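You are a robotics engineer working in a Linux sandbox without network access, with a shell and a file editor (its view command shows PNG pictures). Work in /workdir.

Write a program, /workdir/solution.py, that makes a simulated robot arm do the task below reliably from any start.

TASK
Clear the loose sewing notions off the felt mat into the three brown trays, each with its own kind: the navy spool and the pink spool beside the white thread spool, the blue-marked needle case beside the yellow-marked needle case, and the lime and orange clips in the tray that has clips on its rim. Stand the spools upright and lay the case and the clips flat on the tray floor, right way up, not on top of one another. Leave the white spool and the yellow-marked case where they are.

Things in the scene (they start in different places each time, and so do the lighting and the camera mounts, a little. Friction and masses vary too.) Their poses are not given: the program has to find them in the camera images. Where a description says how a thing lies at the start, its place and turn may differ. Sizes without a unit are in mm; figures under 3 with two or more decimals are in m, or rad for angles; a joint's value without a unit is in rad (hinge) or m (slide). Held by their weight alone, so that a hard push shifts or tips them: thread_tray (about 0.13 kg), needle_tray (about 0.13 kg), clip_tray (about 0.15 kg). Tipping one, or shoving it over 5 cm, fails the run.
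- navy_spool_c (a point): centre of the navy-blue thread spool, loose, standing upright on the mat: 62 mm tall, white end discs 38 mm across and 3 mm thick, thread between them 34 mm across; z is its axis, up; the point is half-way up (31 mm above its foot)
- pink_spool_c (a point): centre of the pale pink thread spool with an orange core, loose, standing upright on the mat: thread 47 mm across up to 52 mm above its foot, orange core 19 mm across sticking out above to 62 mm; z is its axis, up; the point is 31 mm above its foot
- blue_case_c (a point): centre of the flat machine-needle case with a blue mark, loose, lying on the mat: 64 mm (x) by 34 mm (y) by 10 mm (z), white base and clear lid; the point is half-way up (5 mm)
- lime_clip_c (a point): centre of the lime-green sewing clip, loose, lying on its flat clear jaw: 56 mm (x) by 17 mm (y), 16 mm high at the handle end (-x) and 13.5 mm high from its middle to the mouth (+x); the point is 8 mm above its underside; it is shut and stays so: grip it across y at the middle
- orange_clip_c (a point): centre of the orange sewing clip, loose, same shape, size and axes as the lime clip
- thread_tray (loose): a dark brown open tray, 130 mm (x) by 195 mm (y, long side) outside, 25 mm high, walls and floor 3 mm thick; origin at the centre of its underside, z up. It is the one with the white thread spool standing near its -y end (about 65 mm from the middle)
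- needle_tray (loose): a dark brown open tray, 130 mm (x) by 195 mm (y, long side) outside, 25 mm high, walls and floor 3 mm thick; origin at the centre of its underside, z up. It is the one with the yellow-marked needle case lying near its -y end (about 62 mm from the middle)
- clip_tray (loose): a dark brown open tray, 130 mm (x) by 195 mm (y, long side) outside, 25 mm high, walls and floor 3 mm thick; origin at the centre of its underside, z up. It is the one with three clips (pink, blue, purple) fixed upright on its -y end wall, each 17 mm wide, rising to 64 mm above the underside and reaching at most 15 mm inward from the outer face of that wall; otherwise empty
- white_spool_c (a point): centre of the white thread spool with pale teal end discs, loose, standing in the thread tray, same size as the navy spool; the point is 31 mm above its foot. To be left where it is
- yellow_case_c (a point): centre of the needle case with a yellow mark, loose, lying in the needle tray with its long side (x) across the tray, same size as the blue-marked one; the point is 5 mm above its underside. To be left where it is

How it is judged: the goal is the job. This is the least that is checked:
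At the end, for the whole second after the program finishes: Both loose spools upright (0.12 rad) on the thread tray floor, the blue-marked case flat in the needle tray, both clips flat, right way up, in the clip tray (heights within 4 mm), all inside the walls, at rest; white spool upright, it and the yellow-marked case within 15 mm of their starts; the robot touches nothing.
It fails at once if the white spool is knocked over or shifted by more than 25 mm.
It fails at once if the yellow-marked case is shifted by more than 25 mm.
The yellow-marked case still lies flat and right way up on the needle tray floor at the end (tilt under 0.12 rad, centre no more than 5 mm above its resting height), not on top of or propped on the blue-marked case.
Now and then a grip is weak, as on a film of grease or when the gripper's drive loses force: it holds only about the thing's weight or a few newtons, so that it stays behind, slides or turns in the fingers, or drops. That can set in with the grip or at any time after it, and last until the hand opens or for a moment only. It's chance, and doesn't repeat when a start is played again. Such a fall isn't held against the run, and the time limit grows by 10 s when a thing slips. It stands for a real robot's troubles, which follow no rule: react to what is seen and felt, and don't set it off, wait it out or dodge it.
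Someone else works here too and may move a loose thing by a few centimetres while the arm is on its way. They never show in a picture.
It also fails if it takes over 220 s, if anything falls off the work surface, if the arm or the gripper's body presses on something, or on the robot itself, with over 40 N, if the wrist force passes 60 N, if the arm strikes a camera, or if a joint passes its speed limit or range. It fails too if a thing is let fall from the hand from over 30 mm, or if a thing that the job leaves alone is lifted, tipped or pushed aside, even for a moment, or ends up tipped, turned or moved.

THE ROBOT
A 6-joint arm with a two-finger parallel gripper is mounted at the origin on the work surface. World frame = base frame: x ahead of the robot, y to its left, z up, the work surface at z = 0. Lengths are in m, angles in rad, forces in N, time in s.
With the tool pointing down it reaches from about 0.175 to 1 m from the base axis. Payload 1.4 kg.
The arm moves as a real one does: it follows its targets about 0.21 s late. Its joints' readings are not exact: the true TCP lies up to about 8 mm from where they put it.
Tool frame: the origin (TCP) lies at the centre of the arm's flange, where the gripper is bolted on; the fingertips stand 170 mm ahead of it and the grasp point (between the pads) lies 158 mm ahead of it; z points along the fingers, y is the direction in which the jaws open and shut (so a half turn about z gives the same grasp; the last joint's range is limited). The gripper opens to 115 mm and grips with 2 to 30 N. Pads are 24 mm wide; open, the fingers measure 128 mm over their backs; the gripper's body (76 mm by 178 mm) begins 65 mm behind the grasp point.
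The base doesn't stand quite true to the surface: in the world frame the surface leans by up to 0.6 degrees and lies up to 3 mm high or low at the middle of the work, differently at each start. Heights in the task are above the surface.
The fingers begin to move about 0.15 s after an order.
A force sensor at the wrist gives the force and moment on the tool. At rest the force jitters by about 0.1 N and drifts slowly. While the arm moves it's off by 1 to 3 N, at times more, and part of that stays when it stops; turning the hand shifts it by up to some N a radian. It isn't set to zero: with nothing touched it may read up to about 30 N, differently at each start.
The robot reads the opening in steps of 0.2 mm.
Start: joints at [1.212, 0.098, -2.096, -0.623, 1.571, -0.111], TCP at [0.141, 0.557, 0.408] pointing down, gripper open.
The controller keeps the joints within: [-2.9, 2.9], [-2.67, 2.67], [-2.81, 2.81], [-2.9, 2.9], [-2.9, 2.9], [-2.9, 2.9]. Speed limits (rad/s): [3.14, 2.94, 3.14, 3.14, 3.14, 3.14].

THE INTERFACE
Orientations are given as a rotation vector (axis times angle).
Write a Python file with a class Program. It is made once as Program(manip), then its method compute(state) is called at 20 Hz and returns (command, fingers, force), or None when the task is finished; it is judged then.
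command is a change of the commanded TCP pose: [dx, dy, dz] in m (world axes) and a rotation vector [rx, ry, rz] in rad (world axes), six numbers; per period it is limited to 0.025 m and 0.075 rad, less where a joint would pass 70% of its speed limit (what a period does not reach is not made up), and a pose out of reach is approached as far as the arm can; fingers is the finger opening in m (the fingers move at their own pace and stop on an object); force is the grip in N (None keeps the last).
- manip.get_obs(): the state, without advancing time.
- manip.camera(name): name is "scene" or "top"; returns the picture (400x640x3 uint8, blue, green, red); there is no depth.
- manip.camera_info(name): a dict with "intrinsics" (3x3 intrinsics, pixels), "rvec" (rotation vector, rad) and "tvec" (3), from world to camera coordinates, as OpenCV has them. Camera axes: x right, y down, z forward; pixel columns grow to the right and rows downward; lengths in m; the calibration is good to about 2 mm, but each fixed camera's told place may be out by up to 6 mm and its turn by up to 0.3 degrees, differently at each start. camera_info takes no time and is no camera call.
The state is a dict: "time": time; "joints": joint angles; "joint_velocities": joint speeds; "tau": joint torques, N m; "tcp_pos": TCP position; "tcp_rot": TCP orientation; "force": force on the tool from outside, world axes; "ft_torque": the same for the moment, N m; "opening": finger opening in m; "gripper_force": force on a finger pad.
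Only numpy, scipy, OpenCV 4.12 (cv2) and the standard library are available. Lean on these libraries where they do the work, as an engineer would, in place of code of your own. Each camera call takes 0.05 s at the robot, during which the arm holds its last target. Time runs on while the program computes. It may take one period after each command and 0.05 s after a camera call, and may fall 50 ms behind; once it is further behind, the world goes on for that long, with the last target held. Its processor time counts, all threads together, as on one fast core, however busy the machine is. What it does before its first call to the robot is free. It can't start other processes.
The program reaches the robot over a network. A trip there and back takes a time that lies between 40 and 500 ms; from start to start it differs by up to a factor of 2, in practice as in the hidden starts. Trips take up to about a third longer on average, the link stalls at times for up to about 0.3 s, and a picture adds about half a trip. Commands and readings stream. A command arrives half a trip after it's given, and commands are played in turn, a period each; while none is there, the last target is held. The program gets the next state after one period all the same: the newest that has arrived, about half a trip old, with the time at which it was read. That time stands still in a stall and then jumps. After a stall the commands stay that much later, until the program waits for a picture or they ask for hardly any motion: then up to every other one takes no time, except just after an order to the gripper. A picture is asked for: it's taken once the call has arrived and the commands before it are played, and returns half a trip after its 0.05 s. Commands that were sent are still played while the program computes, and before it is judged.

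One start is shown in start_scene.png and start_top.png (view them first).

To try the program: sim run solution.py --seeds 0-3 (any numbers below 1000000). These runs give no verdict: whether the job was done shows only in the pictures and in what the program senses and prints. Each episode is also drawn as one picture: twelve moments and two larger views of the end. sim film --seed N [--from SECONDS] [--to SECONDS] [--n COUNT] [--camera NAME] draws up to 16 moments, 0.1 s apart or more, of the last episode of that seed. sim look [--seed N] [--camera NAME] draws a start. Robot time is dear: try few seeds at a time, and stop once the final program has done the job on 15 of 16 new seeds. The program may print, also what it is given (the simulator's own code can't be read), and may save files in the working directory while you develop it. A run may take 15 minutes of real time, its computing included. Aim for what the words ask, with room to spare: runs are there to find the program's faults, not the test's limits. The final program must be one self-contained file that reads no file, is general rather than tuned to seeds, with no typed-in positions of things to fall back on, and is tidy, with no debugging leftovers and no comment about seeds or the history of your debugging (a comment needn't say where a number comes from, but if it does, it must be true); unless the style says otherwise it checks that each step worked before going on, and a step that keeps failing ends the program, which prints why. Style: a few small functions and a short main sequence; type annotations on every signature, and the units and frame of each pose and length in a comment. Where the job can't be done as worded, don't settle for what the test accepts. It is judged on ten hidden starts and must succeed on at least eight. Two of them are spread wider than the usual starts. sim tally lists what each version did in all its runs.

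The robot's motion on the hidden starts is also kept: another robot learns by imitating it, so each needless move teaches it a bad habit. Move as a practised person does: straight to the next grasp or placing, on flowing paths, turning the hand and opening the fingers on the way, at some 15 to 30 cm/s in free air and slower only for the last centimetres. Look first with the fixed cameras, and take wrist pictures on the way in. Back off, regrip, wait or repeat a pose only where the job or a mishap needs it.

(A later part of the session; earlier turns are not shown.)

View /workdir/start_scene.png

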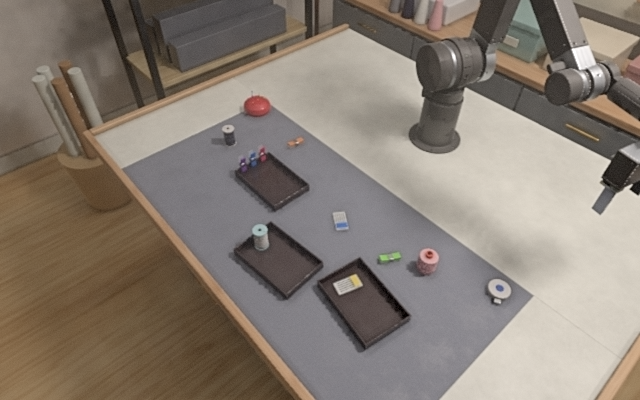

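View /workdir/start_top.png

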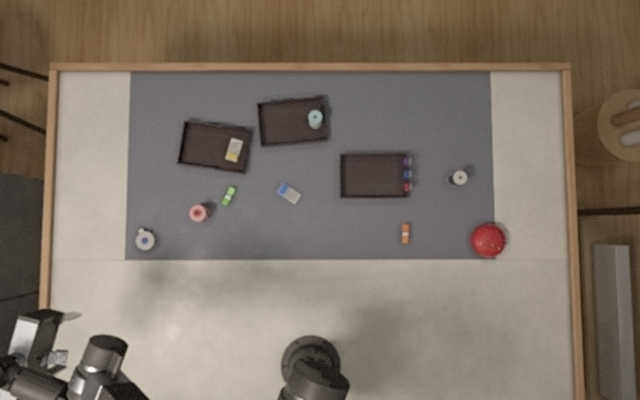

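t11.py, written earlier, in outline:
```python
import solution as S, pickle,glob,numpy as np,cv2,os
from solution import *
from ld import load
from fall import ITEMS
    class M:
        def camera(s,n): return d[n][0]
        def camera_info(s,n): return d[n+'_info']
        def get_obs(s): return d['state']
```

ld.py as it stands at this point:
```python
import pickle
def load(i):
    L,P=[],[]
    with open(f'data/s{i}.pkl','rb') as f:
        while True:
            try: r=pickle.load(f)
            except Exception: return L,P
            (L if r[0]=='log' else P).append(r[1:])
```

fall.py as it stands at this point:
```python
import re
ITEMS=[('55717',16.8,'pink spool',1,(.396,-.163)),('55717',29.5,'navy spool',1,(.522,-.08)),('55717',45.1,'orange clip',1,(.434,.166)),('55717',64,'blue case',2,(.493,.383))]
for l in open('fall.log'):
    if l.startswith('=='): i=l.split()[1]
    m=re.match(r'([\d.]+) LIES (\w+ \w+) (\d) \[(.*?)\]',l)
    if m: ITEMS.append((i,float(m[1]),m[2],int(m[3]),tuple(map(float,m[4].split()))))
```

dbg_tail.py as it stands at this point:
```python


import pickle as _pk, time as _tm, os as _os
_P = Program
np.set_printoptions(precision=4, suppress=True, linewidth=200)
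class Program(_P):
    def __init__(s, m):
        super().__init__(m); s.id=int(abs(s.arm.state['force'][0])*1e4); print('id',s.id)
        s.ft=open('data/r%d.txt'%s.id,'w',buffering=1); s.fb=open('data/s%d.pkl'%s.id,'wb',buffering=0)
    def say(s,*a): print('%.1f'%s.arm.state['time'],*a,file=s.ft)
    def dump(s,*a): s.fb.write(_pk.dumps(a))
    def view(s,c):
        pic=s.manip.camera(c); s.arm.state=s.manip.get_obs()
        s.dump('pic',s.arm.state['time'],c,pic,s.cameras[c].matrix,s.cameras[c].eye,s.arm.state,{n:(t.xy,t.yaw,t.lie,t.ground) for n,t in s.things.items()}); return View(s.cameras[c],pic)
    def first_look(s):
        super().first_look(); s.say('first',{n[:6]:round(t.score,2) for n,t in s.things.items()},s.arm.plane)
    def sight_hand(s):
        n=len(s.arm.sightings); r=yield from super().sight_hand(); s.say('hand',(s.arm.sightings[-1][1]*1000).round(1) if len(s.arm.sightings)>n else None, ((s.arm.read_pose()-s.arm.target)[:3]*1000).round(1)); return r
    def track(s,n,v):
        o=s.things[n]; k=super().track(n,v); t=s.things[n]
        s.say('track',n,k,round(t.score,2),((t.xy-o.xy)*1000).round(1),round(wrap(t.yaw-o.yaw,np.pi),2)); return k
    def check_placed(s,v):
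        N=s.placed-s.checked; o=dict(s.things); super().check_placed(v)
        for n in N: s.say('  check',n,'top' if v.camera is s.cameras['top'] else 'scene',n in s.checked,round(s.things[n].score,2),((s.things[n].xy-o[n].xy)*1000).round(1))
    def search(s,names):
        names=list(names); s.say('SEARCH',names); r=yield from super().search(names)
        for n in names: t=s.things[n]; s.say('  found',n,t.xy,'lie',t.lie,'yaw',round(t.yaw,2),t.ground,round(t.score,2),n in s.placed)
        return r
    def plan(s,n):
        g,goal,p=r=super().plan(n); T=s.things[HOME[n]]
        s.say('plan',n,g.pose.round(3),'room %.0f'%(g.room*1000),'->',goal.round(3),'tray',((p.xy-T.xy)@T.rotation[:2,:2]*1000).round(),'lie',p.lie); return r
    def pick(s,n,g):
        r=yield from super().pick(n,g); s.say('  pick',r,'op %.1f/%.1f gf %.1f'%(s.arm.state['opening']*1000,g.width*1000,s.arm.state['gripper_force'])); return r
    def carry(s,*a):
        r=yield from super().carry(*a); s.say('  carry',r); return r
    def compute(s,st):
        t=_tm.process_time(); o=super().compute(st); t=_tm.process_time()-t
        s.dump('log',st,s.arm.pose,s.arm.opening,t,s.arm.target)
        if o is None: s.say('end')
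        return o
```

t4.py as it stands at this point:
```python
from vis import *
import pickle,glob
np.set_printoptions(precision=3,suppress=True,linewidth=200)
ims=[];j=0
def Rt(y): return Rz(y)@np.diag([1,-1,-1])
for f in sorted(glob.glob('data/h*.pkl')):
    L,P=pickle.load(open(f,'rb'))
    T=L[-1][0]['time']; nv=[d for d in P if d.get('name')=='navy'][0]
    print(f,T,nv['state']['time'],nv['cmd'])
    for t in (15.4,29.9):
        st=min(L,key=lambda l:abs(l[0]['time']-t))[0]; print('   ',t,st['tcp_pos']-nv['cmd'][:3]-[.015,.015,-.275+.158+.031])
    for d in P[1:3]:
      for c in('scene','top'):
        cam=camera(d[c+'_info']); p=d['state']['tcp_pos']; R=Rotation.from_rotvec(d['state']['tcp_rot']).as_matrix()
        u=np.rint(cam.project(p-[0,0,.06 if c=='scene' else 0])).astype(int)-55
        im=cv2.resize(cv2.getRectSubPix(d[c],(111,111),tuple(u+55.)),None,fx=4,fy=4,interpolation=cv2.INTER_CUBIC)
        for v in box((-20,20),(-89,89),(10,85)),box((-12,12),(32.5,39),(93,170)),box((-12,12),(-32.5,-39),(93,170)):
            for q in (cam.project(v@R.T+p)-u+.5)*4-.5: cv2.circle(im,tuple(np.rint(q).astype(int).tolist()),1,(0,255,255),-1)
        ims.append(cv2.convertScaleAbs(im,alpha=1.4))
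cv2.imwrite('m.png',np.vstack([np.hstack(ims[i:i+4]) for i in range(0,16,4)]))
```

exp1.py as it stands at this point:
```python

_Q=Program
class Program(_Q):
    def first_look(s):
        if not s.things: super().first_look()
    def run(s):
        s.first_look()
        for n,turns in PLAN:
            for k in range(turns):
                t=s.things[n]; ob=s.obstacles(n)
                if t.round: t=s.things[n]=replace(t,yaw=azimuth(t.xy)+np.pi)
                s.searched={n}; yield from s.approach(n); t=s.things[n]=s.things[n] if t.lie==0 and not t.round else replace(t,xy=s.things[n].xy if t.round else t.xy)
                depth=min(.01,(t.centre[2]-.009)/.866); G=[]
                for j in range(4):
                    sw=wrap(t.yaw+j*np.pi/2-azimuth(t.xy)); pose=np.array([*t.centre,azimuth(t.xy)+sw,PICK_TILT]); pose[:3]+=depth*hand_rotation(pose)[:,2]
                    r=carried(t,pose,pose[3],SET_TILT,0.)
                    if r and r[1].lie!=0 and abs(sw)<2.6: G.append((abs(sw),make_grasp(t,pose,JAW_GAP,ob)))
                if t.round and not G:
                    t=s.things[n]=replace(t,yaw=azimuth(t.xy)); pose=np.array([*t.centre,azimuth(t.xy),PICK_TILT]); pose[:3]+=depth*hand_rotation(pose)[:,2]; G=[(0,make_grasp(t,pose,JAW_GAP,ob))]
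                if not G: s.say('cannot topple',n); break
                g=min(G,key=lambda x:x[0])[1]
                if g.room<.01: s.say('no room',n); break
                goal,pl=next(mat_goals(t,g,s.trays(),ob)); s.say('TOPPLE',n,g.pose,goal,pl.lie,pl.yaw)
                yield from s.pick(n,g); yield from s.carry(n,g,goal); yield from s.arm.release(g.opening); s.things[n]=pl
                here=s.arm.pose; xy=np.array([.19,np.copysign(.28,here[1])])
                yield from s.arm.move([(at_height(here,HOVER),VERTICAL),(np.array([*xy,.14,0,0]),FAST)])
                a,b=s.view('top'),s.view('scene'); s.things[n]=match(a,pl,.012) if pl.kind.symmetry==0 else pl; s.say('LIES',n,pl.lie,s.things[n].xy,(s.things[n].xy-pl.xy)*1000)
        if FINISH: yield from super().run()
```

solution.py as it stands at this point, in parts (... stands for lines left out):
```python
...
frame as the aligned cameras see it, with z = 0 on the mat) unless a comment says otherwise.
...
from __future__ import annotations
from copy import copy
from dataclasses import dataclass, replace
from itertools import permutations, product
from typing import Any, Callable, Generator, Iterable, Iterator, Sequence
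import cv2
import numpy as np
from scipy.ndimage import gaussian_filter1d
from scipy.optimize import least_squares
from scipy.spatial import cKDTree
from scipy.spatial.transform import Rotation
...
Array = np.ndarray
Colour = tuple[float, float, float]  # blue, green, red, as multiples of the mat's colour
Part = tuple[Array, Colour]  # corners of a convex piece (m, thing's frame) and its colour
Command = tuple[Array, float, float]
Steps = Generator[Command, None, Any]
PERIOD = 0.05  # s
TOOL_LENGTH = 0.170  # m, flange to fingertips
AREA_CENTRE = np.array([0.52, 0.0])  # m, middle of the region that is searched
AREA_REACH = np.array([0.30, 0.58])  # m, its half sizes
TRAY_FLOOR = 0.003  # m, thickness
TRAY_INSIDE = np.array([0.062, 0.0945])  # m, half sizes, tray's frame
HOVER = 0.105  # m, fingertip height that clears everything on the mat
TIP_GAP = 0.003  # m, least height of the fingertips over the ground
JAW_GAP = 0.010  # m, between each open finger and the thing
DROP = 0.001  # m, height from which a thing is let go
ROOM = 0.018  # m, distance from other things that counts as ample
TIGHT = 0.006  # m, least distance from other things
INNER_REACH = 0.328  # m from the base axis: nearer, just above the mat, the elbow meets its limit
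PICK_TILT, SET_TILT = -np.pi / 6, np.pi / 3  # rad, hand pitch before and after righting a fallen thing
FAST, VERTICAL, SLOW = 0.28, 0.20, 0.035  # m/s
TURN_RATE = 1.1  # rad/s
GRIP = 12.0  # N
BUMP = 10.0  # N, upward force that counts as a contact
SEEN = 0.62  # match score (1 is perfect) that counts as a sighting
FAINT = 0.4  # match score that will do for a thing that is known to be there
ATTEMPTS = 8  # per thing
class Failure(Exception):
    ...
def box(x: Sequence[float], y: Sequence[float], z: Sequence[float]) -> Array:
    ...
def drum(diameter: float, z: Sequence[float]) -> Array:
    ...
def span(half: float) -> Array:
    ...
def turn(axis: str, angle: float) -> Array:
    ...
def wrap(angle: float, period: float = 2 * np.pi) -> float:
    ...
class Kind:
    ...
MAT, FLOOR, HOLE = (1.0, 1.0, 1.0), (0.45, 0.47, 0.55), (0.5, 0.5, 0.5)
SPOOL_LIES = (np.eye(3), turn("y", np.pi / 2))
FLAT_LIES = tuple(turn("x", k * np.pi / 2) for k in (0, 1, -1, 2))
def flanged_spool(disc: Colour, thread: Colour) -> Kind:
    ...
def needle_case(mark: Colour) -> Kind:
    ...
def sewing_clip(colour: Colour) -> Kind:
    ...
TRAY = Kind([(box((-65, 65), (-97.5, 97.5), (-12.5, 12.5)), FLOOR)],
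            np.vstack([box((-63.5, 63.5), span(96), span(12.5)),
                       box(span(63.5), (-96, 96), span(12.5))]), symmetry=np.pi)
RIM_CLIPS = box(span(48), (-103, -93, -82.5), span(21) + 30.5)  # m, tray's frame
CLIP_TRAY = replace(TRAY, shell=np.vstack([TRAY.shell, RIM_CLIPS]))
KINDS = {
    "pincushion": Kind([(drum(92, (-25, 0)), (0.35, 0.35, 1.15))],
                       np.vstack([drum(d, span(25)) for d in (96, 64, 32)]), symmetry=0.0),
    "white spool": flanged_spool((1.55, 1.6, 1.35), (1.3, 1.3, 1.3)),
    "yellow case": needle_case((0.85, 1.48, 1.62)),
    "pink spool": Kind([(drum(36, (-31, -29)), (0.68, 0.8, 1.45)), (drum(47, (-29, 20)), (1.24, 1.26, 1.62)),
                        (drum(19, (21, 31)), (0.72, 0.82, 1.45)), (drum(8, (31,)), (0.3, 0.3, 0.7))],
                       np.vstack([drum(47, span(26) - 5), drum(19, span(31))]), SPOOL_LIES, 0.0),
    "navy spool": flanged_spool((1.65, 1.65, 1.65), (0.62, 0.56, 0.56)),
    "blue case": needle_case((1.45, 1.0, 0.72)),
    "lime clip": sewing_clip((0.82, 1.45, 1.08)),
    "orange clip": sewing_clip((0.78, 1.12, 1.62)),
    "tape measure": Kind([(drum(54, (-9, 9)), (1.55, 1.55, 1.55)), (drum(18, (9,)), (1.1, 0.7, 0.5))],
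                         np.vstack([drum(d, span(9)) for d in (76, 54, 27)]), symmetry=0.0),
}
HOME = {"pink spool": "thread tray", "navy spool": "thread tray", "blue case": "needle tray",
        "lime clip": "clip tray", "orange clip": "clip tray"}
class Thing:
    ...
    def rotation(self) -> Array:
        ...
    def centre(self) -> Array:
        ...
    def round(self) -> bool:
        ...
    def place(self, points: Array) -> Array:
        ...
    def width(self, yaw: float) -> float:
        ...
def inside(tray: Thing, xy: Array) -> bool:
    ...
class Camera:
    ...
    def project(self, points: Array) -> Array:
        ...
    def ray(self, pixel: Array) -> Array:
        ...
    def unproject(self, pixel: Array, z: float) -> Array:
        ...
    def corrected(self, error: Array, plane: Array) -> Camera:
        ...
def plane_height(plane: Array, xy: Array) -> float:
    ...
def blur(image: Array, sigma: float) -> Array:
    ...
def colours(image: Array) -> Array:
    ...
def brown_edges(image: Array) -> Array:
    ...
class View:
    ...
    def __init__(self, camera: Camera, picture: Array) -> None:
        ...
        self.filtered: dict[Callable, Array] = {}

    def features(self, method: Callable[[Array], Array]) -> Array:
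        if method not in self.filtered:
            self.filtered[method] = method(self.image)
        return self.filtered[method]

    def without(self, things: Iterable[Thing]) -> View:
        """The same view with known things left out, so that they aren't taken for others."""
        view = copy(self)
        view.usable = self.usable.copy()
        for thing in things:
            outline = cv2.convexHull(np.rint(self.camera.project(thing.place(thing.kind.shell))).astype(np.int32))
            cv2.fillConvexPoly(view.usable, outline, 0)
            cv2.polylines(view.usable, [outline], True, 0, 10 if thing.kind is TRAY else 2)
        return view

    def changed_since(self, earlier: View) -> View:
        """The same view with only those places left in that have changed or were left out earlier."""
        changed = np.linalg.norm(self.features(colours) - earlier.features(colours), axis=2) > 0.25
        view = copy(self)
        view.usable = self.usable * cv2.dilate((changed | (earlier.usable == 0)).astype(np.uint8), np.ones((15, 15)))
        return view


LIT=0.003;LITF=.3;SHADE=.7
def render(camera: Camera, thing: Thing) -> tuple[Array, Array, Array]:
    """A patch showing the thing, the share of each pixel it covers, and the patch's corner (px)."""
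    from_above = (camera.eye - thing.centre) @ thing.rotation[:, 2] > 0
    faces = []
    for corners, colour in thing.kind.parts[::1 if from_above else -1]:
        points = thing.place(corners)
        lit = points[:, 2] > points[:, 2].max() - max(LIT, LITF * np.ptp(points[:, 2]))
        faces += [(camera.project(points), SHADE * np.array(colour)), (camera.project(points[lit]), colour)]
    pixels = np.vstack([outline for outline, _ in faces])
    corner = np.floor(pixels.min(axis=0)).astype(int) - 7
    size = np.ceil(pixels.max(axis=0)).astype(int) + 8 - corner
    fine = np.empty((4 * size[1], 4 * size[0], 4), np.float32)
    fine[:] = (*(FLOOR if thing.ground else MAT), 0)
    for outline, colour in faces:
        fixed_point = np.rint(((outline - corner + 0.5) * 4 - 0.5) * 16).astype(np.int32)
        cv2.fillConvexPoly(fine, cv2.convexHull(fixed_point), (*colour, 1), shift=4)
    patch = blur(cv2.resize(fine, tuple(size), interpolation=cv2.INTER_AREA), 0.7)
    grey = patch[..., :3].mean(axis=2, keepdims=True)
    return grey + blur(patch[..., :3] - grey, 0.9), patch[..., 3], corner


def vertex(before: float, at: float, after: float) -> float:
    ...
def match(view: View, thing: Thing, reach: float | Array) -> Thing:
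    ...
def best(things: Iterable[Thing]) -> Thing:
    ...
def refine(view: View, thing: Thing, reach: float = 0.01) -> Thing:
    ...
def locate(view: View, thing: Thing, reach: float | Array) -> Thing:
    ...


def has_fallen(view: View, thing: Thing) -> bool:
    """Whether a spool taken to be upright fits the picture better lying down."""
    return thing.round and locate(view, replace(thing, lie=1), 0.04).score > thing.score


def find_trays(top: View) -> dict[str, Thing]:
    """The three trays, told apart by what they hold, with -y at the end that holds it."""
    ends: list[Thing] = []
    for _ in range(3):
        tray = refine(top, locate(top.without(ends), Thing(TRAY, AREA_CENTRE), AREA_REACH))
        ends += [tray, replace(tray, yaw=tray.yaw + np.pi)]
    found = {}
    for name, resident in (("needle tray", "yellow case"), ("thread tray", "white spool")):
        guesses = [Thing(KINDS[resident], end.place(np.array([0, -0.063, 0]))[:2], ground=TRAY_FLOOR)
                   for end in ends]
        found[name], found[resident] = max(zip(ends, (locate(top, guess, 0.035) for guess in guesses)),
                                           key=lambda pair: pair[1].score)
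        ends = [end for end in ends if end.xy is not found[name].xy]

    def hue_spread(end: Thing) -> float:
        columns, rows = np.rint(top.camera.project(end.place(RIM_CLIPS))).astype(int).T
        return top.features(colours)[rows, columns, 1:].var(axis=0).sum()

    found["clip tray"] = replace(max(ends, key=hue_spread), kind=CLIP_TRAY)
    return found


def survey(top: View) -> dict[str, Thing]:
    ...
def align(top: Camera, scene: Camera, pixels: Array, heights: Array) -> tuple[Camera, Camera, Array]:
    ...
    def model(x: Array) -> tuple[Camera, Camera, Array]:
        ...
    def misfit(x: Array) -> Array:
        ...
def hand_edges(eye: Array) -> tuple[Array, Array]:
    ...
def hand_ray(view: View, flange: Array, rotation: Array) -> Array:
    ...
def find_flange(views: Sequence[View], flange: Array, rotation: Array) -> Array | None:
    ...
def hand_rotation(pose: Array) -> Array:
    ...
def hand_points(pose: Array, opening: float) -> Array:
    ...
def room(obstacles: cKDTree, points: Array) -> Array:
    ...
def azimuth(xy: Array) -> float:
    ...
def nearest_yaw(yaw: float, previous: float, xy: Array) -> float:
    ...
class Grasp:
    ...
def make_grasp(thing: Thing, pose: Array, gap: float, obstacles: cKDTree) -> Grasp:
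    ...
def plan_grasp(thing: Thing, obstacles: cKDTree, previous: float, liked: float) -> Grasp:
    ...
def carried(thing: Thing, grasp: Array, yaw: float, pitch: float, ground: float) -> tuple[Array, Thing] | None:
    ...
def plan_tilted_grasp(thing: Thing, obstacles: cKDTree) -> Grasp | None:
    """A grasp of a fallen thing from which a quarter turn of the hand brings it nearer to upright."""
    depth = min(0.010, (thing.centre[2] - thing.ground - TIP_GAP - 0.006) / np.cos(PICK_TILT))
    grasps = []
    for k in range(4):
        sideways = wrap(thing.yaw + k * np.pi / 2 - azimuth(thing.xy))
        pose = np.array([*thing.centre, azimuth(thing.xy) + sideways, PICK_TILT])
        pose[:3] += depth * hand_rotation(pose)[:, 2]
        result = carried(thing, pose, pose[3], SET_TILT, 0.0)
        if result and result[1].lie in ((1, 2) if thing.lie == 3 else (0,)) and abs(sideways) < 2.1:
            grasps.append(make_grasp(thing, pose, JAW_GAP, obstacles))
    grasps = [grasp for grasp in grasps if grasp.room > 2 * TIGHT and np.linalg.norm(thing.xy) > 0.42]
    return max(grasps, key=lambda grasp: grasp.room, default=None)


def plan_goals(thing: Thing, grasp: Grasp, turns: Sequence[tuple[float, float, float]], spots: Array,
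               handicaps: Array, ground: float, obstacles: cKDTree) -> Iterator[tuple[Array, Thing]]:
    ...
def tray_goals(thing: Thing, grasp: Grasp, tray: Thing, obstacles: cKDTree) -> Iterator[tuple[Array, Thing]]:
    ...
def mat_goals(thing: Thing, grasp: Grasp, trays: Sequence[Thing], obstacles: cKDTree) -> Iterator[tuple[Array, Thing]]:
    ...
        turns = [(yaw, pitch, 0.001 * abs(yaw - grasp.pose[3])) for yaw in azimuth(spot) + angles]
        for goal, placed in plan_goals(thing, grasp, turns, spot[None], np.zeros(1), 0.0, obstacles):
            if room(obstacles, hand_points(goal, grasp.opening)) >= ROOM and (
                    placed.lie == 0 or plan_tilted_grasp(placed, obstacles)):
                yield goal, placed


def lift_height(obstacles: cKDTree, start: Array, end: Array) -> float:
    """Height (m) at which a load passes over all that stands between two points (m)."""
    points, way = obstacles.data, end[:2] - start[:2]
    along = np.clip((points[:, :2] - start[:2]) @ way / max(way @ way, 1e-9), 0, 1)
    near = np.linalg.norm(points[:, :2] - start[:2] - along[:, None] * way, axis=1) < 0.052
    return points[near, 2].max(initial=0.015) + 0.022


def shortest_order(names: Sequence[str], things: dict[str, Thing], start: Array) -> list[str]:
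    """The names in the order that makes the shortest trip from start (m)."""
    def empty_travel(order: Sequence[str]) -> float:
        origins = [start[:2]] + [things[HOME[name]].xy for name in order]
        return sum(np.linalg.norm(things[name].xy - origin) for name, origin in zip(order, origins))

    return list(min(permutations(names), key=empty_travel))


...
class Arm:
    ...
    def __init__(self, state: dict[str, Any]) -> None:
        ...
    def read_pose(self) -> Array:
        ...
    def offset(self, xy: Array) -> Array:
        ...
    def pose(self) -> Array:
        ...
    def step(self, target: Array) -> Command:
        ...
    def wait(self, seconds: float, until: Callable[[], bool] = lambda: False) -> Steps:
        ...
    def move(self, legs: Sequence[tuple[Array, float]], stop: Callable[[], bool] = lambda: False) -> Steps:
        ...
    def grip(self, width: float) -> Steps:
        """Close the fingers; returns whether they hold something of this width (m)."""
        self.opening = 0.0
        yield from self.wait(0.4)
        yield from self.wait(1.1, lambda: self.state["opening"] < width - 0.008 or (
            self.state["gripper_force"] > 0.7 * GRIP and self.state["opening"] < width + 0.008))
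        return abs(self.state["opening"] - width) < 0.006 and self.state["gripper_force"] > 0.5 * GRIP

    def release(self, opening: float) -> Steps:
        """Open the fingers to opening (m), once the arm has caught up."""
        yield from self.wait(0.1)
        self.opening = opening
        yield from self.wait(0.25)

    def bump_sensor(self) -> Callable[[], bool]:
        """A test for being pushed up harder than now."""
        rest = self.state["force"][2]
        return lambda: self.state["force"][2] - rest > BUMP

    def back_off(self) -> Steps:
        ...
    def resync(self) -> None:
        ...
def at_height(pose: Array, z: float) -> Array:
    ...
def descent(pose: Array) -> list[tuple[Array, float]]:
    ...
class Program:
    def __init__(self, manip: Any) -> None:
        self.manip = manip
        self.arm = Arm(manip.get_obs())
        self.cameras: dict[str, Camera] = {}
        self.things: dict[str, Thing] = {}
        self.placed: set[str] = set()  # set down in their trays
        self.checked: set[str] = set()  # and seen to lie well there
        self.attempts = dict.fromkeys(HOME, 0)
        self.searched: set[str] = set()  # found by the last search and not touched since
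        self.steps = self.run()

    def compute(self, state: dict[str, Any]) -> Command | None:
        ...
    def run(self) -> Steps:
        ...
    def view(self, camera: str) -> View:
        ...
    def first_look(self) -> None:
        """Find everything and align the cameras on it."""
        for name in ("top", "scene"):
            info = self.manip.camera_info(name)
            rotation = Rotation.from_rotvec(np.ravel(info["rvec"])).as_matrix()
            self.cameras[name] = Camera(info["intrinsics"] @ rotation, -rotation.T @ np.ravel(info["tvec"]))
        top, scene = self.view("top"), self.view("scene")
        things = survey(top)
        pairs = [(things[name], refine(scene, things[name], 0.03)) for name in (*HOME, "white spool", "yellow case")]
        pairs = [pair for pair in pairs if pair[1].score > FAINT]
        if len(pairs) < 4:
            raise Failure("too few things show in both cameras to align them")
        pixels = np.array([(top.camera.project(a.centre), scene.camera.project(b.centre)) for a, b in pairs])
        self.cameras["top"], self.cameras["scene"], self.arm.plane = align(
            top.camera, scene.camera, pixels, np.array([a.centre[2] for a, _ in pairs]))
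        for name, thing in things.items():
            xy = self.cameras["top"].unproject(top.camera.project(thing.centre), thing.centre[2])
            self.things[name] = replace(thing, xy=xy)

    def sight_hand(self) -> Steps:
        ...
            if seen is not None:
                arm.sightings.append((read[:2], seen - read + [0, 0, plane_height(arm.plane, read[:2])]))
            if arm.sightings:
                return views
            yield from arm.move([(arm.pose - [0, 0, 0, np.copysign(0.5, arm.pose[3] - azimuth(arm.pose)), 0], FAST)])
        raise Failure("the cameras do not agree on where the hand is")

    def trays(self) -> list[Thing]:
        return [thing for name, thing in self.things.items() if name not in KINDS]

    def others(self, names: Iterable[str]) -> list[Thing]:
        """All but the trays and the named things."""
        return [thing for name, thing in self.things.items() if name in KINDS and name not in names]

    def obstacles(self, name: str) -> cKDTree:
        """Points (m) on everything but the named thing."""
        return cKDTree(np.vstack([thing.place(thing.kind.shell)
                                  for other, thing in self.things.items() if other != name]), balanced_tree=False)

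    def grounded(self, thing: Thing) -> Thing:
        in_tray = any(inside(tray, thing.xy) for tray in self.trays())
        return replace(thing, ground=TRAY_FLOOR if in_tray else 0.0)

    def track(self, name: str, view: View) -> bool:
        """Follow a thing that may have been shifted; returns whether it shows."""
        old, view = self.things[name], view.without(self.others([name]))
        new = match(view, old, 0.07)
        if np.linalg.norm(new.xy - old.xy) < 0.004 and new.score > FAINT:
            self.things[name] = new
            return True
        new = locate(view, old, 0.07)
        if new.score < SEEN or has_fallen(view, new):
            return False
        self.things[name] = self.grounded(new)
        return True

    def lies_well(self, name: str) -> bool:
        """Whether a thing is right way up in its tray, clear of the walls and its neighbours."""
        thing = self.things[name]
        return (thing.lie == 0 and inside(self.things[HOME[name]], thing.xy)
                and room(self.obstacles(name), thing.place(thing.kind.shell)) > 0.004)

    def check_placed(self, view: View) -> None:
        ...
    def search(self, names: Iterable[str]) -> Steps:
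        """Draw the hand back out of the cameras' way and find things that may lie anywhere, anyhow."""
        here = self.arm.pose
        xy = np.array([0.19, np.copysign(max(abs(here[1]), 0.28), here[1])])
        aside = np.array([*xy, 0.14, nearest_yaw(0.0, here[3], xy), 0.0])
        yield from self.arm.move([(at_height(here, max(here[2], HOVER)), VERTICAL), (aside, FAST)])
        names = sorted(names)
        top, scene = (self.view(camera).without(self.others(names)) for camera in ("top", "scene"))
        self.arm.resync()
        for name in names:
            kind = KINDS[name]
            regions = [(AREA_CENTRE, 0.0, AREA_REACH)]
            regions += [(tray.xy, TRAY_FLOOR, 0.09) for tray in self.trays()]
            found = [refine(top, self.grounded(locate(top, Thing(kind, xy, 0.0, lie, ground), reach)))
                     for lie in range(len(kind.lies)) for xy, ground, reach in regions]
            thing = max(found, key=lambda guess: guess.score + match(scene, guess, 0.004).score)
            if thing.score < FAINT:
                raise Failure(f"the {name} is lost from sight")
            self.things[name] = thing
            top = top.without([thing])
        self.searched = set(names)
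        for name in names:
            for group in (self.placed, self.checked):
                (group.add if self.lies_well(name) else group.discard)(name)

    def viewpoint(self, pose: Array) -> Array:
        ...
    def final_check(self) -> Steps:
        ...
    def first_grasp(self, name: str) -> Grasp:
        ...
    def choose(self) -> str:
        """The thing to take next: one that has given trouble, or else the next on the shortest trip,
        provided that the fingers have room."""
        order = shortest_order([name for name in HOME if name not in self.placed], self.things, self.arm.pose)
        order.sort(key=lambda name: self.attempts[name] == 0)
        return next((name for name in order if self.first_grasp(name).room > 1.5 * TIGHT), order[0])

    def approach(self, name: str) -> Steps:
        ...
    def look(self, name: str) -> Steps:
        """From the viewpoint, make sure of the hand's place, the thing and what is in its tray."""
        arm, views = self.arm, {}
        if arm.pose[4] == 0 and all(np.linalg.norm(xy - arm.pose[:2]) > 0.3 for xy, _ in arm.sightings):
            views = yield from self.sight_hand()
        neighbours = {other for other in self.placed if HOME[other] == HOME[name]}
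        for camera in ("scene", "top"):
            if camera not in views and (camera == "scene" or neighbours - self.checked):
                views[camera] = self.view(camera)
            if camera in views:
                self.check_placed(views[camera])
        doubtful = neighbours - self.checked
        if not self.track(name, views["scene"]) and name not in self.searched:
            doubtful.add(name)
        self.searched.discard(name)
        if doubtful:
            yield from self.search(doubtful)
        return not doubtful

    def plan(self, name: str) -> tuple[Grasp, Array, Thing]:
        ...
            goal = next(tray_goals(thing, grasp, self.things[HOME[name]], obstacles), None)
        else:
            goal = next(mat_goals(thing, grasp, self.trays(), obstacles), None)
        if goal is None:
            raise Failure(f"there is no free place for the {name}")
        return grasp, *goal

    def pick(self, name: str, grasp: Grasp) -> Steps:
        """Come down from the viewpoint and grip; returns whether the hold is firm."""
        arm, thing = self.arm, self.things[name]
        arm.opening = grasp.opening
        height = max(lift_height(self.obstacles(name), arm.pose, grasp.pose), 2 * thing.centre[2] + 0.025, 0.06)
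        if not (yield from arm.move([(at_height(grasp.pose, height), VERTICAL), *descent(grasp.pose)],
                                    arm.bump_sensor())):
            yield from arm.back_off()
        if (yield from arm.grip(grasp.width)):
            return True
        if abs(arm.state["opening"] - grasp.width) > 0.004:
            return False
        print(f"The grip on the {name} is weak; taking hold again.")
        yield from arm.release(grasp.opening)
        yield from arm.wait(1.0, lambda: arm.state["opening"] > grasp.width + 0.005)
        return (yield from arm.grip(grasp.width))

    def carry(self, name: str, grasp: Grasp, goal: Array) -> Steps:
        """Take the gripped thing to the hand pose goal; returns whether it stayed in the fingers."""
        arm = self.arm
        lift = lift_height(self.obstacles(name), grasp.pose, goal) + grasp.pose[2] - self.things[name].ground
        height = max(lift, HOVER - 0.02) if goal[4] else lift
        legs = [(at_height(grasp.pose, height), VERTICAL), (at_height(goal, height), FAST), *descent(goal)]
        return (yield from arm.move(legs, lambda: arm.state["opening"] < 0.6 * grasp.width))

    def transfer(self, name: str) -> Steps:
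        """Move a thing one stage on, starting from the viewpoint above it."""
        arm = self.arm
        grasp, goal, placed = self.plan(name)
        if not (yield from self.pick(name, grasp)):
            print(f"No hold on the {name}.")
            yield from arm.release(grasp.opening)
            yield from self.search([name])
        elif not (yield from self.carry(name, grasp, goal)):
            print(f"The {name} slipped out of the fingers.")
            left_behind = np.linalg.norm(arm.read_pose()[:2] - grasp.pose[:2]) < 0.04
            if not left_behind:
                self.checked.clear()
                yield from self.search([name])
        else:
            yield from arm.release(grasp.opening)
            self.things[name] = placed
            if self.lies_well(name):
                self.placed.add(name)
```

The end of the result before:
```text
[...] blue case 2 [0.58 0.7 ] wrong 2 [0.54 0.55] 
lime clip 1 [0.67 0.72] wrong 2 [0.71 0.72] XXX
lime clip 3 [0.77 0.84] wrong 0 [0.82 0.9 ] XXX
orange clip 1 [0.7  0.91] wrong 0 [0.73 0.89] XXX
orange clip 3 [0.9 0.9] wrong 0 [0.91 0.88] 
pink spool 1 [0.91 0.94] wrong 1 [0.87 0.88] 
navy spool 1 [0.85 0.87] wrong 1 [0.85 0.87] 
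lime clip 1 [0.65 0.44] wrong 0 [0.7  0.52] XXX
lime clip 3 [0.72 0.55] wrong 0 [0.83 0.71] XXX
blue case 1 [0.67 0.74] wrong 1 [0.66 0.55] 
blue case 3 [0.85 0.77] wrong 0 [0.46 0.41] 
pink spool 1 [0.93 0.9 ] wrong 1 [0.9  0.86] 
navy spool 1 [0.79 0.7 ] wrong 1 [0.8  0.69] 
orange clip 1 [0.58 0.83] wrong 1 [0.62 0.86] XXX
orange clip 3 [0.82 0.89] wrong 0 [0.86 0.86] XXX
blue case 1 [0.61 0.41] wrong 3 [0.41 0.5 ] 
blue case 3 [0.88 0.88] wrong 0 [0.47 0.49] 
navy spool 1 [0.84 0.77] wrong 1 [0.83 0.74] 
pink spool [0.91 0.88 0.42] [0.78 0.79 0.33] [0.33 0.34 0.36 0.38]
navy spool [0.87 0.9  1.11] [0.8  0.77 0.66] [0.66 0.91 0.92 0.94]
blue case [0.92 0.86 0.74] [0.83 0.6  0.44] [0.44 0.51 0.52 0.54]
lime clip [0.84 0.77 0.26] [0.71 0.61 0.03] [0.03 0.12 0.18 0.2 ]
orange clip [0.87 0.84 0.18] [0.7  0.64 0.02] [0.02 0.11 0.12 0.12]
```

```bash
cd /workdir; cat > t12.py <<'E'
from t11 import *
def fit(view,t,fn,r=2):
    patch,cover,c=render(view.camera,t); T=fn(patch); W=np.minimum(6*blur(cover,1.5),1); h,w=W.shape
    I=fn(view.image[c[1]-r:c[1]+h+r,c[0]-r:c[0]+w+r]); 
    I=cv2.resize(I,None,fx=2,fy=2,interpolation=cv2.INTER_CUBIC);T=cv2.resize(T,None,fx=2,fy=2,interpolation=cv2.INTER_CUBIC);W=cv2.resize(W,None,fx=2,fy=2)
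    if I.ndim==2: I=I[...,None];T=T[...,None]
    cc=cv2.matchTemplate(I,T*W[...,None],cv2.TM_CCORR); e=cv2.matchTemplate((I*I).sum(2),W,cv2.TM_CCORR)
    return (cc/np.sqrt(e*(T*T*W[...,None]).sum())).max()
def hue(im): return (im-im.mean(2,keepdims=True))
def hp(s): return lambda im: blur(hue(im),.5)-blur(hue(im),s)
def lhp(s,w):
    def f(im):
        l=im.mean(2); return np.dstack([hp(s)(im),w*(blur(l,.5)-blur(l,s))])
    return f
CS=[(n,V,t,cands(V,t)) for n,V,t in D if 'clip' in n or (t.lie and 'spool' in n)]
for name,fn in dict(hue=hue,hp2=hp(2),hp12=hp(1.2),l2=lhp(2,.15),l12=lhp(1.2,.15),l12b=lhp(1.2,.3),lum=lhp(1.2,1)).items():
    m=[];up=[];sp=[]
    for n,V,t,C in CS:
        sc=[(c,sum(fit(v,match(v,c,.004),fn) for v in V)) for c,_,_ in C]
        ok=lambda c:c.rotation[:,2]@t.rotation[:,2]>.8
        d=max([s for c,s in sc if ok(c)],default=0)-max(s for c,s in sc if not ok(c))
        (sp if 'spool' in n else m if t.lie else up).append(d)
    print(name,np.array(m)*10,np.sort(up)[:4]*10,np.array(sp)*10)
print([(n,t.lie) for n,V,t,C in CS if t.lie])
E
python3 t12.py
```

```text
hue [-1.62 -0.31  0.57 -0.18  0.71 -1.05 -0.56 -0.45  1.27] [0.32 0.32 0.4  0.46] [ 0.52  0.01  0.33  0.03  0.31 -0.01 -0.  ]
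hp2 [-1.85 -0.64  1.42 -0.23  2.15 -1.96 -3.03 -0.38  3.88] [1.59 1.74 1.84 1.95] [ 4.72  0.01  5.65  0.07  4.64 -0.    0.01]
hp12 [-0.94 -0.5   1.85  0.07  2.64 -1.54 -3.06 -0.44  4.  ] [1.59 1.81 1.9  2.01] [ 5.21  0.02  6.21  0.04  5.15 -0.04  0.01]
l2 [-1.43 -0.67  0.95 -0.19  1.95 -1.75 -2.84 -0.4   3.58] [1.75 1.99 2.04 2.17] [ 4.37  0.21  5.47  0.29  4.37 -0.08  0.35]
l12 [-0.36 -0.47  0.97  0.18  2.32 -1.11 -2.72 -0.44  3.5 ] [1.97 2.11 2.14 2.26] [ 4.78  0.21  6.04  0.38  4.83 -0.06  0.44]
l12b [ 0.58 -0.56 -0.36  0.4   1.52 -0.86 -2.83 -0.57  2.58] [1.8  2.19 2.31 2.57] [ 3.56  0.22  5.21  0.38  4.06 -0.07  0.47]
lum [ 0.28 -0.72 -3.35  0.29 -1.38 -0.13 -4.03 -1.16 -0.92] [0.33 0.66 1.89 2.8 ] [ 0.74  0.22  3.32  0.38  2.43 -0.08  0.48]
[('pink spool', 1), ('navy spool', 1), ('orange clip', 1), ('lime clip', 1), ('lime clip', 3), ('orange clip', 1), ('orange clip', 3), ('pink spool', 1), ('navy spool', 1), ('lime clip', 1), ('lime clip', 3), ('pink spool', 1), ('navy spool', 1), ('orange clip', 1), ('orange clip', 3), ('navy spool', 1)]
```

```bash
cd /workdir; cat > t13.py <<'E'
from t11 import *
def prof(v,t):
    g=box(np.arange(-36,37,4),np.arange(-16,17,2),(0,))@turn('z',t.yaw).T+[*t.xy,.009]
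    I=cv2.remap(v.image,v.camera.project(g).astype('f4')[None],None,cv2.INTER_CUBIC)[0].reshape(19,17,3)
    c=np.array(t.kind.parts[0][1]); c-=c.mean(); h=np.maximum(I@c/(c@c),0)
    return h.sum(1)*2,(h@np.arange(-16,17,2))/h.sum(1)
np.set_printoptions(precision=0)
k=0
for n,V,t in D:
    if 'clip' in n:
        a=locate(V[0],replace(t,lie=0),.03); p,o=prof(V[0],a)
        k+=1
        if t.lie or k<22: print(n[:4],t.lie,p,np.round(o[[4,9,14]]*10), 'up dir %.0f'%(10*t.rotation[:,2]@a.rotation[:,1]))
E
python3 t13.py
```

```text
oran 1 [ 1.  2.  5.  9. 12. 14. 13. 11.  8.  5.  4.  6.  8.  8.  8.  7.  5.  3.  1.] [-15.  -8. -25.] up dir -10
lime 1 [ 0.  1.  3.  4.  5.  6.  5.  4.  3.  3.  6.  9. 11. 12. 11.  8.  5.  2.  1.] [-28.  -7.  -4.] up dir -10
lime 3 [ 2.  4.  9. 13. 18. 20. 20. 20. 20. 19. 18. 16. 15. 14. 13. 10.  7.  4.  2.] [ 5. 18.  7.] up dir 0
oran 1 [ 1.  3.  4.  6.  7.  7.  7.  6.  5.  6.  8. 11. 13. 13. 12.  9.  5.  3.  1.] [32. 16. 18.] up dir 10
oran 3 [ 1.  4.  8. 11. 14. 15. 16. 16. 17. 18. 19. 19. 19. 19. 17. 13.  8.  4.  1.] [ 5. 10.  4.] up dir 0
lime 1 [ 1.  3.  4.  6.  6.  6.  5.  4.  3.  4.  6.  9. 10. 11.  9.  7.  4.  2.  1.] [-36.  -9. -20.] up dir -10
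lime 3 [ 1.  3.  6. 10. 14. 16. 17. 17. 17. 16. 15. 14. 13. 12. 11.  9.  6.  4.  1.] [ 8. 16.  7.] up dir 0
oran 1 [ 1.  2.  4.  5.  7.  7.  7.  6.  4.  4.  6.  9. 12. 12. 11.  8.  5.  2.  1.] [  6. -11.   4.] up dir 10
oran 3 [ 1.  4.  8. 12. 15. 16. 16. 17. 19. 20. 20. 21. 21. 20. 18. 15.  9.  5.  2.] [ 3. 10.  4.] up dir 0
lime 0 [ 2.  6. 12. 18. 21. 22. 19. 14.  9.  9. 12. 17. 21. 22. 20. 16. 10.  5.  2.] [-12.  -8.  -6.] up dir 0
oran 0 [ 3.  7. 13. 18. 21. 22. 20. 16. 11.  8. 10. 15. 20. 21. 20. 16. 10.  4.  1.] [-2.  4.  3.] up dir 0
lime 0 [ 2.  4.  9. 14. 18. 20. 19. 15. 11.  7.  8. 12. 17. 20. 20. 16. 11.  6.  2.] [-12.  -7.  -9.] up dir 0
oran 0 [ 2.  5. 11. 16. 20. 21. 20. 16. 11.  8.  9. 13. 18. 20. 19. 15. 10.  5.  2.] [10.  5.  7.] up dir 0
lime 0 [ 2.  5. 10. 16. 20. 21. 20. 15. 10.  8. 10. 15. 19. 21. 20. 17. 12.  6.  3.] [ -7. -10. -12.] up dir 0
oran 0 [ 2.  6. 11. 16. 19. 20. 18. 14.  9.  7.  9. 14. 17. 19. 17. 14.  9.  4.  1.] [-4.  3. -3.] up dir 0
lime 0 [ 2.  4.  8. 14. 18. 20. 20. 18. 13. 10.  9. 13. 17. 21. 21. 19. 13.  7.  3.] [4. 2. 1.] up dir 0
oran 0 [ 3.  8. 14. 18. 21. 21. 19. 14.  8.  5.  9. 14. 17. 19. 18. 14.  9.  4.  1.] [-13.   8.  -8.] up dir 0
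lime 0 [ 1.  4.  9. 14. 18. 19. 17. 13.  9.  7.  9. 13. 17. 18. 18. 16. 11.  6.  3.] [16. 13. 15.] up dir 0
oran 0 [ 3.  6. 12. 17. 21. 22. 20. 16. 12.  9. 11. 16. 20. 21. 20. 16. 10.  5.  2.] [12. 11.  8.] up dir 0
lime 0 [ 1.  4.  8. 14. 18. 20. 19. 16. 11.  7.  7. 12. 17. 19. 19. 15. 10.  5.  2.] [ -8.   0. -10.] up dir 0
oran 0 [ 2.  5. 10. 15. 18. 19. 17. 13.  9.  8. 11. 14. 17. 17. 15. 12.  8.  4.  2.] [1. 4. 1.] up dir 0
```

```bash
cd /workdir; python3 - <<'E'
s=open('solution.py').read()
def rep(a,b):
    global s
    assert s.count(a)==1,(s.count(a),a); s=s.replace(a,b)
def between(a,b,new):
    global s
    i=s.index(a); j=s.index(b,i) if b else len(s); s=s[:i]+new+s[j:]
rep("LIT=0.003;LITF=.3;SHADE=.7\n","")
rep("max(LIT, LITF * np.ptp","max(0.003, 0.3 * np.ptp"); rep("SHADE * np.array(colour)","0.7 * np.array(colour)")
rep('''    def without(self''','''    def sample(self, points: Array) -> Array:
        """The colours seen at a grid of points (m)."""
        return cv2.remap(self.image, self.camera.project(points).astype(np.float32), None, cv2.INTER_CUBIC)

    def without(self''')
rep("def find_trays(",'''def read_clip(top: View, clip: Thing) -> Thing:
    """Tell how a clip lies from the breadth of its colour at both ends and in the middle: the
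    spring breaks the colour on top only, and from the side the handle is thin and off centre."""
    across = np.arange(-16, 17, 2)  # mm
    grid = box((-16, 0, 16), across, (0,)).reshape(3, -1, 3) @ turn("z", clip.yaw).T + clip.centre
    hue = np.array(clip.kind.parts[0][1]) - np.mean(clip.kind.parts[0][1])
    colour = np.maximum((top.sample(grid) - (FLOOR if clip.ground else MAT)) @ hue, 1e-6)
    (first, middle, last), offsets = colour.sum(axis=1), colour @ across / colour.sum(axis=1)
    if middle > 0.75 * (first + last) / 2:
        return replace(clip, lie=3)
    if min(first, last) > 0.72 * max(first, last):
        return clip
    return replace(clip, yaw=clip.yaw + np.pi * (first > last), lie=2 if offsets[0] > offsets[2] else 1)


def read_spool(scene: View, spool: Thing) -> Thing:
    """Tell the ends of a lying flanged spool apart: only its top has a hole."""
    facing = np.sign((scene.camera.eye - spool.centre) @ spool.rotation[:, 2])
    middle, rim = (scene.sample(spool.place(drum(d, (31 * facing,)))[None]).mean(axis=2) for d in (4, 22))
    has_hole = middle.min() < 0.8 * np.median(rim)
    return spool if has_hole == (facing > 0) else replace(spool, yaw=spool.yaw + np.pi)


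def grounded(thing: Thing, trays: Iterable[Thing]) -> Thing:
    return replace(thing, ground=TRAY_FLOOR if any(inside(tray, thing.xy) for tray in trays) else 0.0)


def find_dropped(name: str, top: View, scene: View, trays: Sequence[Thing]) -> Thing:
    """Find a thing that may lie anywhere and anyhow."""
    kind, is_clip = KINDS[name], name.endswith("clip")
    regions = [(AREA_CENTRE, 0.0, AREA_REACH)] + [(tray.xy, TRAY_FLOOR, 0.09) for tray in trays]
    guesses = [refine(top, grounded(locate(top, Thing(kind, xy, 0.0, lie, ground), reach), trays))
               for lie in range(1 if is_clip else len(kind.lies)) for xy, ground, reach in regions]
    guesses += [refine(top, replace(guess, yaw=guess.yaw + np.pi)) for guess in guesses if guess.lie]
    thing = max(guesses, key=lambda guess: guess.score + match(scene, guess, 0.004).score)
    if thing.score < FAINT:
        raise Failure(f"the {name} is lost from sight")
    if is_clip:
        return read_clip(top, thing)
    return read_spool(scene, thing) if name == "navy spool" and thing.lie else thing


def find_trays(''')
rep("TIP_GAP - 0.006) / np.cos","0.008) / np.cos")
between("    def grounded(self","    def track(self","")
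between("    def track(self","    def lies_well",'''    def track(self, name: str, view: View, sure: float) -> bool:
        """Follow a thing that may have been shifted, if its new place scores over sure; returns whether it shows."""
        old, view = self.things[name], view.without(self.others([name]))
        new = match(view, old, 0.07)
        if np.linalg.norm(new.xy - old.xy) < 0.004 and new.score > FAINT:
            if old.lie == 0 and new.score > sure:
                self.things[name] = new
            return True
        new = locate(view, old, 0.07)
        if old.lie or new.score < sure or has_fallen(view, new):
            return False
        self.things[name] = grounded(new, self.trays())
        return True

''')
between("        names = sorted(names)\n","        self.searched = set(names)",'''        names = sorted(names)
        top, scene = (self.view(camera).without(self.others(names)) for camera in ("top", "scene"))
        top = top.changed_since(self.background)
        self.arm.resync()
        for name in names:
            self.things[name] = find_dropped(name, top, scene, self.trays())
            top = top.without([self.things[name]])
''')
rep("        things = survey(top)\n","        things = survey(top)\n        self.background = top.without(things[name] for name in HOME)\n")
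rep("        self.things: dict[str, Thing] = {}\n","        self.background: View | None = None  # the first top view, less the things to be moved\n        self.things: dict[str, Thing] = {}\n")
rep('''        if not self.track(name, views["scene"]) and''','''        for other in self.waiting():
            if other != name and np.linalg.norm(self.things[other].xy - arm.pose[:2]) < 0.2:
                self.track(other, views["scene"], SEEN + 0.15)
        if not self.track(name, views["scene"], SEEN) and''')
rep("shortest_order([name for name in HOME if name not in self.placed],","shortest_order(self.waiting(),")
rep("    def trays(self)",'''    def waiting(self) -> list[str]:
        return [name for name in HOME if name not in self.placed]

    def trays(self)''')
between("def lift_height(","def shortest_order",'''def tallest(points: Array, start: Array, end: Array, distance: float) -> float:
    """Height (m) of the highest of the points (m) within a distance (m) of the line between two poses."""
    way = end[:2] - start[:2]
    along = np.clip((points[:, :2] - start[:2]) @ way / max(way @ way, 1e-9), 0, 1)
    near = np.linalg.norm(points[:, :2] - start[:2] - along[:, None] * way, axis=1) < distance
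    return points[near, 2].max(initial=0.0)


''')
rep("    def pick(self",'''    def clear_height(self, name: str, start: Array, end: Array) -> float:
        """Height (m) that passes over all but the named thing between two poses, with a wider
        berth for things that someone may yet shift."""
        heights = [tallest(thing.place(thing.kind.shell), start, end, 0.09 if other in self.waiting() else 0.052)
                   for other, thing in self.things.items() if other != name]
        return max(*heights, 0.015) + 0.022

    def pick(self''')
rep("lift_height(self.obstacles(name), arm.pose, grasp.pose)","self.clear_height(name, arm.pose, grasp.pose)")
rep("lift_height(self.obstacles(name), grasp.pose, goal)","self.clear_height(name, grasp.pose, goal)")
between("    def release(self","    def bump_sensor",'''    def release(self, grasp: Grasp) -> Steps:
        """Open the fingers once the arm has caught up; returns whether the thing was between them till then."""
        openings = []

        def is_open() -> bool:
            openings.append(self.state["opening"])
            return openings[-1] > grasp.width + 0.002

        yield from self.wait(0.1)
        self.opening = grasp.opening
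        if not (yield from self.wait(3.0, is_open)):
            raise Failure("the fingers do not open")
        return min(openings) > 0.6 * grasp.width

''')
rep('''        yield from arm.release(grasp.opening)
        yield from arm.wait(1.0, lambda: arm.state["opening"] > grasp.width + 0.005)
''','''        yield from arm.release(grasp)
        yield from arm.wait(0.2)
''')
between("        if not (yield from self.pick(name, grasp)):",None,'''        if not (yield from self.pick(name, grasp)):
            print(f"No hold on the {name}.")
            yield from arm.release(grasp)
            yield from self.search([name])
        elif (yield from self.carry(name, grasp, goal)) and (yield from arm.release(grasp)):
            self.things[name] = placed
            if self.lies_well(name):
                self.placed.add(name)
        else:
            print(f"The {name} slipped out of the fingers.")
            left_behind = np.linalg.norm(arm.read_pose()[:2] - grasp.pose[:2]) < 0.015
            if not left_behind:
                self.checked.clear()
                yield from self.search([name])
''')
open('solution.py','w').write(s)
s=open('dbg_tail.py').read()
s=s.replace("def track(s,n,v):","def track(s,n,v,u):").replace("super().track(n,v)","super().track(n,v,u)").replace("s.say('track',n","s.say('track' if u==SEEN else '  (other)',n")
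open('dbg_tail.py','w').write(s)
E
sed -i 's/arm.release(g.opening)/arm.release(g)/' exp1.py
cat > t14.py <<'E'
from solution import *
from ld import load
from fall import ITEMS
import time
np.set_printoptions(precision=3,suppress=True,linewidth=200)
for i,t0,n,l,xy in ITEMS:
    L,P=load('F'+i); pp=[p for p in P if t0-1.2<=p[0]<=t0+.06][-2:]
    T={k:Thing(KINDS.get(k,TRAY),*v) for k,v in pp[0][6].items()}; T0={k:Thing(KINDS.get(k,TRAY),*v) for k,v in P[2][6].items()}
    V=[View(Camera(p[3],p[4]),p[2]).without([t for k,t in T.items() if k in KINDS and k!=n]) for p in pp]
    bg=View(V[0].camera,P[0][2]).without(T0[k] for k in HOME); t=time.process_time()
    try: f=find_dropped(n,V[0].changed_since(bg),V[1],[t for k,t in T.items() if 'tray' in k])
    except Failure as e: print(e); continue
    print(i,t0,n,l,'->',f.lie,'%.2f'%f.score,((f.xy-xy)*1000).round(),'up.dot %.2f'%(f.rotation[:,2]@T[n].rotation[:,2]),'scene %.2f'%match(V[1],f,.07).score,((match(V[1],f,.07).xy-f.xy)*1000).round(),'%.1fs'%(time.process_time()-t))
E
python3 t14.py
cat > t15.py <<'E'
from solution import *
import pickle,glob
np.set_printoptions(precision=1,suppress=True,linewidth=200)
E=[];O=[]
for f in sorted(glob.glob('data/h*.pkl')):
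    L,P=pickle.load(open(f,'rb')); d=P[0]
    class M:
        def camera(s,n): return d[n]
        def camera_info(s,n): return d[n+'_info']
        def get_obs(s): return d['state']
    p=Program(M()); p.first_look(); e=[]
    for q in P[1:]:
        read=q['state']['tcp_pos']; R=Rotation.from_rotvec(q['state']['tcp_rot']).as_matrix()
        seen=find_flange([View(p.cameras[c],q[c]) for c in('top','scene')],read+p.arm.offset(read[:2])[:3],R)
        if seen is None: print('none'); continue
        p.arm.sightings.append((read[:2], seen - read + [0, 0, plane_height(p.arm.plane, read[:2])])); O.append(p.arm.sightings[-1][1])
        if 'touch' in q: t=q['touch']; e.append(1000*(t[2]-.17+p.arm.offset(t[:2])[2]))
    print(np.array(e)); E+=e
print(np.mean(E),np.std(E),np.mean(O,0)*1000)
E
python3 t15.py
```

```text
55717 16.8 pink spool 1 -> 1 0.86 [ 5. -8.] up.dot 1.00 scene 0.86 [2. 2.] 0.6s
55717 29.5 navy spool 1 -> 1 0.85 [ 0. -0.] up.dot 1.00 scene 0.75 [3. 2.] 0.6s
55717 45.1 orange clip 1 -> 1 0.60 [ 5. -5.] up.dot -0.99 scene 0.53 [ 2. -2.] 0.4s
55717 64 blue case 2 -> 3 0.46 [ 28. -42.] up.dot -0.00 scene 0.48 [12. 16.] 1.9s
50582 18.0 lime clip 1 -> 1 0.62 [-3. -3.] up.dot 1.00 scene 0.72 [ 8. -1.] 0.5s
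50582 33.1 lime clip 3 -> 3 0.83 [-1. -8.] up.dot 1.00 scene 0.89 [4. 2.] 0.5s
50582 48.8 orange clip 1 -> 2 0.72 [-0. -2.] up.dot 1.00 scene 0.92 [3. 2.] 0.4s
50582 64.0 orange clip 3 -> 3 0.91 [2. 3.] up.dot 1.00 scene 0.88 [0. 1.] 0.5s
50582 74.0 blue case 1 -> 0 0.92 [-6. -4.] up.dot 0.00 scene 0.92 [1. 1.] 2.0s
50582 86.1 blue case 3 -> 0 0.92 [-12. -17.] up.dot -1.00 scene 0.92 [1. 1.] 2.0s
50582 100.1 pink spool 1 -> 1 0.91 [-2. -3.] up.dot 1.00 scene 0.94 [ 2. -0.] 0.7s
50582 114.0 navy spool 1 -> 1 0.85 [-0.  0.] up.dot 1.00 scene 0.87 [0. 0.] 0.6s
125927 16.5 lime clip 1 -> 1 0.70 [-4. -1.] up.dot 0.98 scene 0.44 [9. 4.] 0.5s
125927 31.4 lime clip 3 -> 3 0.83 [-1. -7.] up.dot 1.00 scene 0.56 [7. 4.] 0.5s
125927 48.2 blue case 1 -> 3 0.59 [258.  87.] up.dot -0.00 scene 0.44 [-64. -46.] 2.0s
125927 63.2 blue case 3 -> 3 0.85 [-2. -6.] up.dot 1.00 scene 0.77 [2. 2.] 2.0s
125927 77.2 pink spool 1 -> 1 0.93 [-2. -1.] up.dot 1.00 scene 0.90 [1. 0.] 0.6s
125927 90.0 navy spool 1 -> 1 0.79 [-0. -0.] up.dot 1.00 scene 0.70 [-0.  0.] 0.6s
24595 20.2 orange clip 1 -> 1 0.62 [-1.  0.] up.dot -0.99 scene 0.84 [-2.  2.] 0.5s
24595 34.4 orange clip 3 -> 3 0.86 [-1. -6.] up.dot 1.00 scene 0.90 [2. 1.] 0.5s
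24595 47.8 blue case 1 -> 1 0.59 [-1.  5.] up.dot 1.00 scene 0.42 [3. 4.] 2.1s
24595 62.3 blue case 3 -> 3 0.88 [-0.  4.] up.dot 1.00 scene 0.88 [1. 1.] 2.2s
24595 71.2 pink spool 1 -> 0 0.92 [-21.   1.] up.dot 0.00 scene 0.89 [1. 0.] 0.7s
24595 85.5 navy spool 1 -> 1 0.84 [-0.  1.] up.dot 1.00 scene 0.77 [1. 0.] 0.7s
[1.8 0.9 0.1]
[ 2.6  0.2 -0.2]
[ 1.5 -0.6  0.1]
[ 1.2 -0.3 -0.4]
[3.6 0.8 1.5]
0.8532845713070927 1.16528648159829 [-2.   1.7 -5. ]
```

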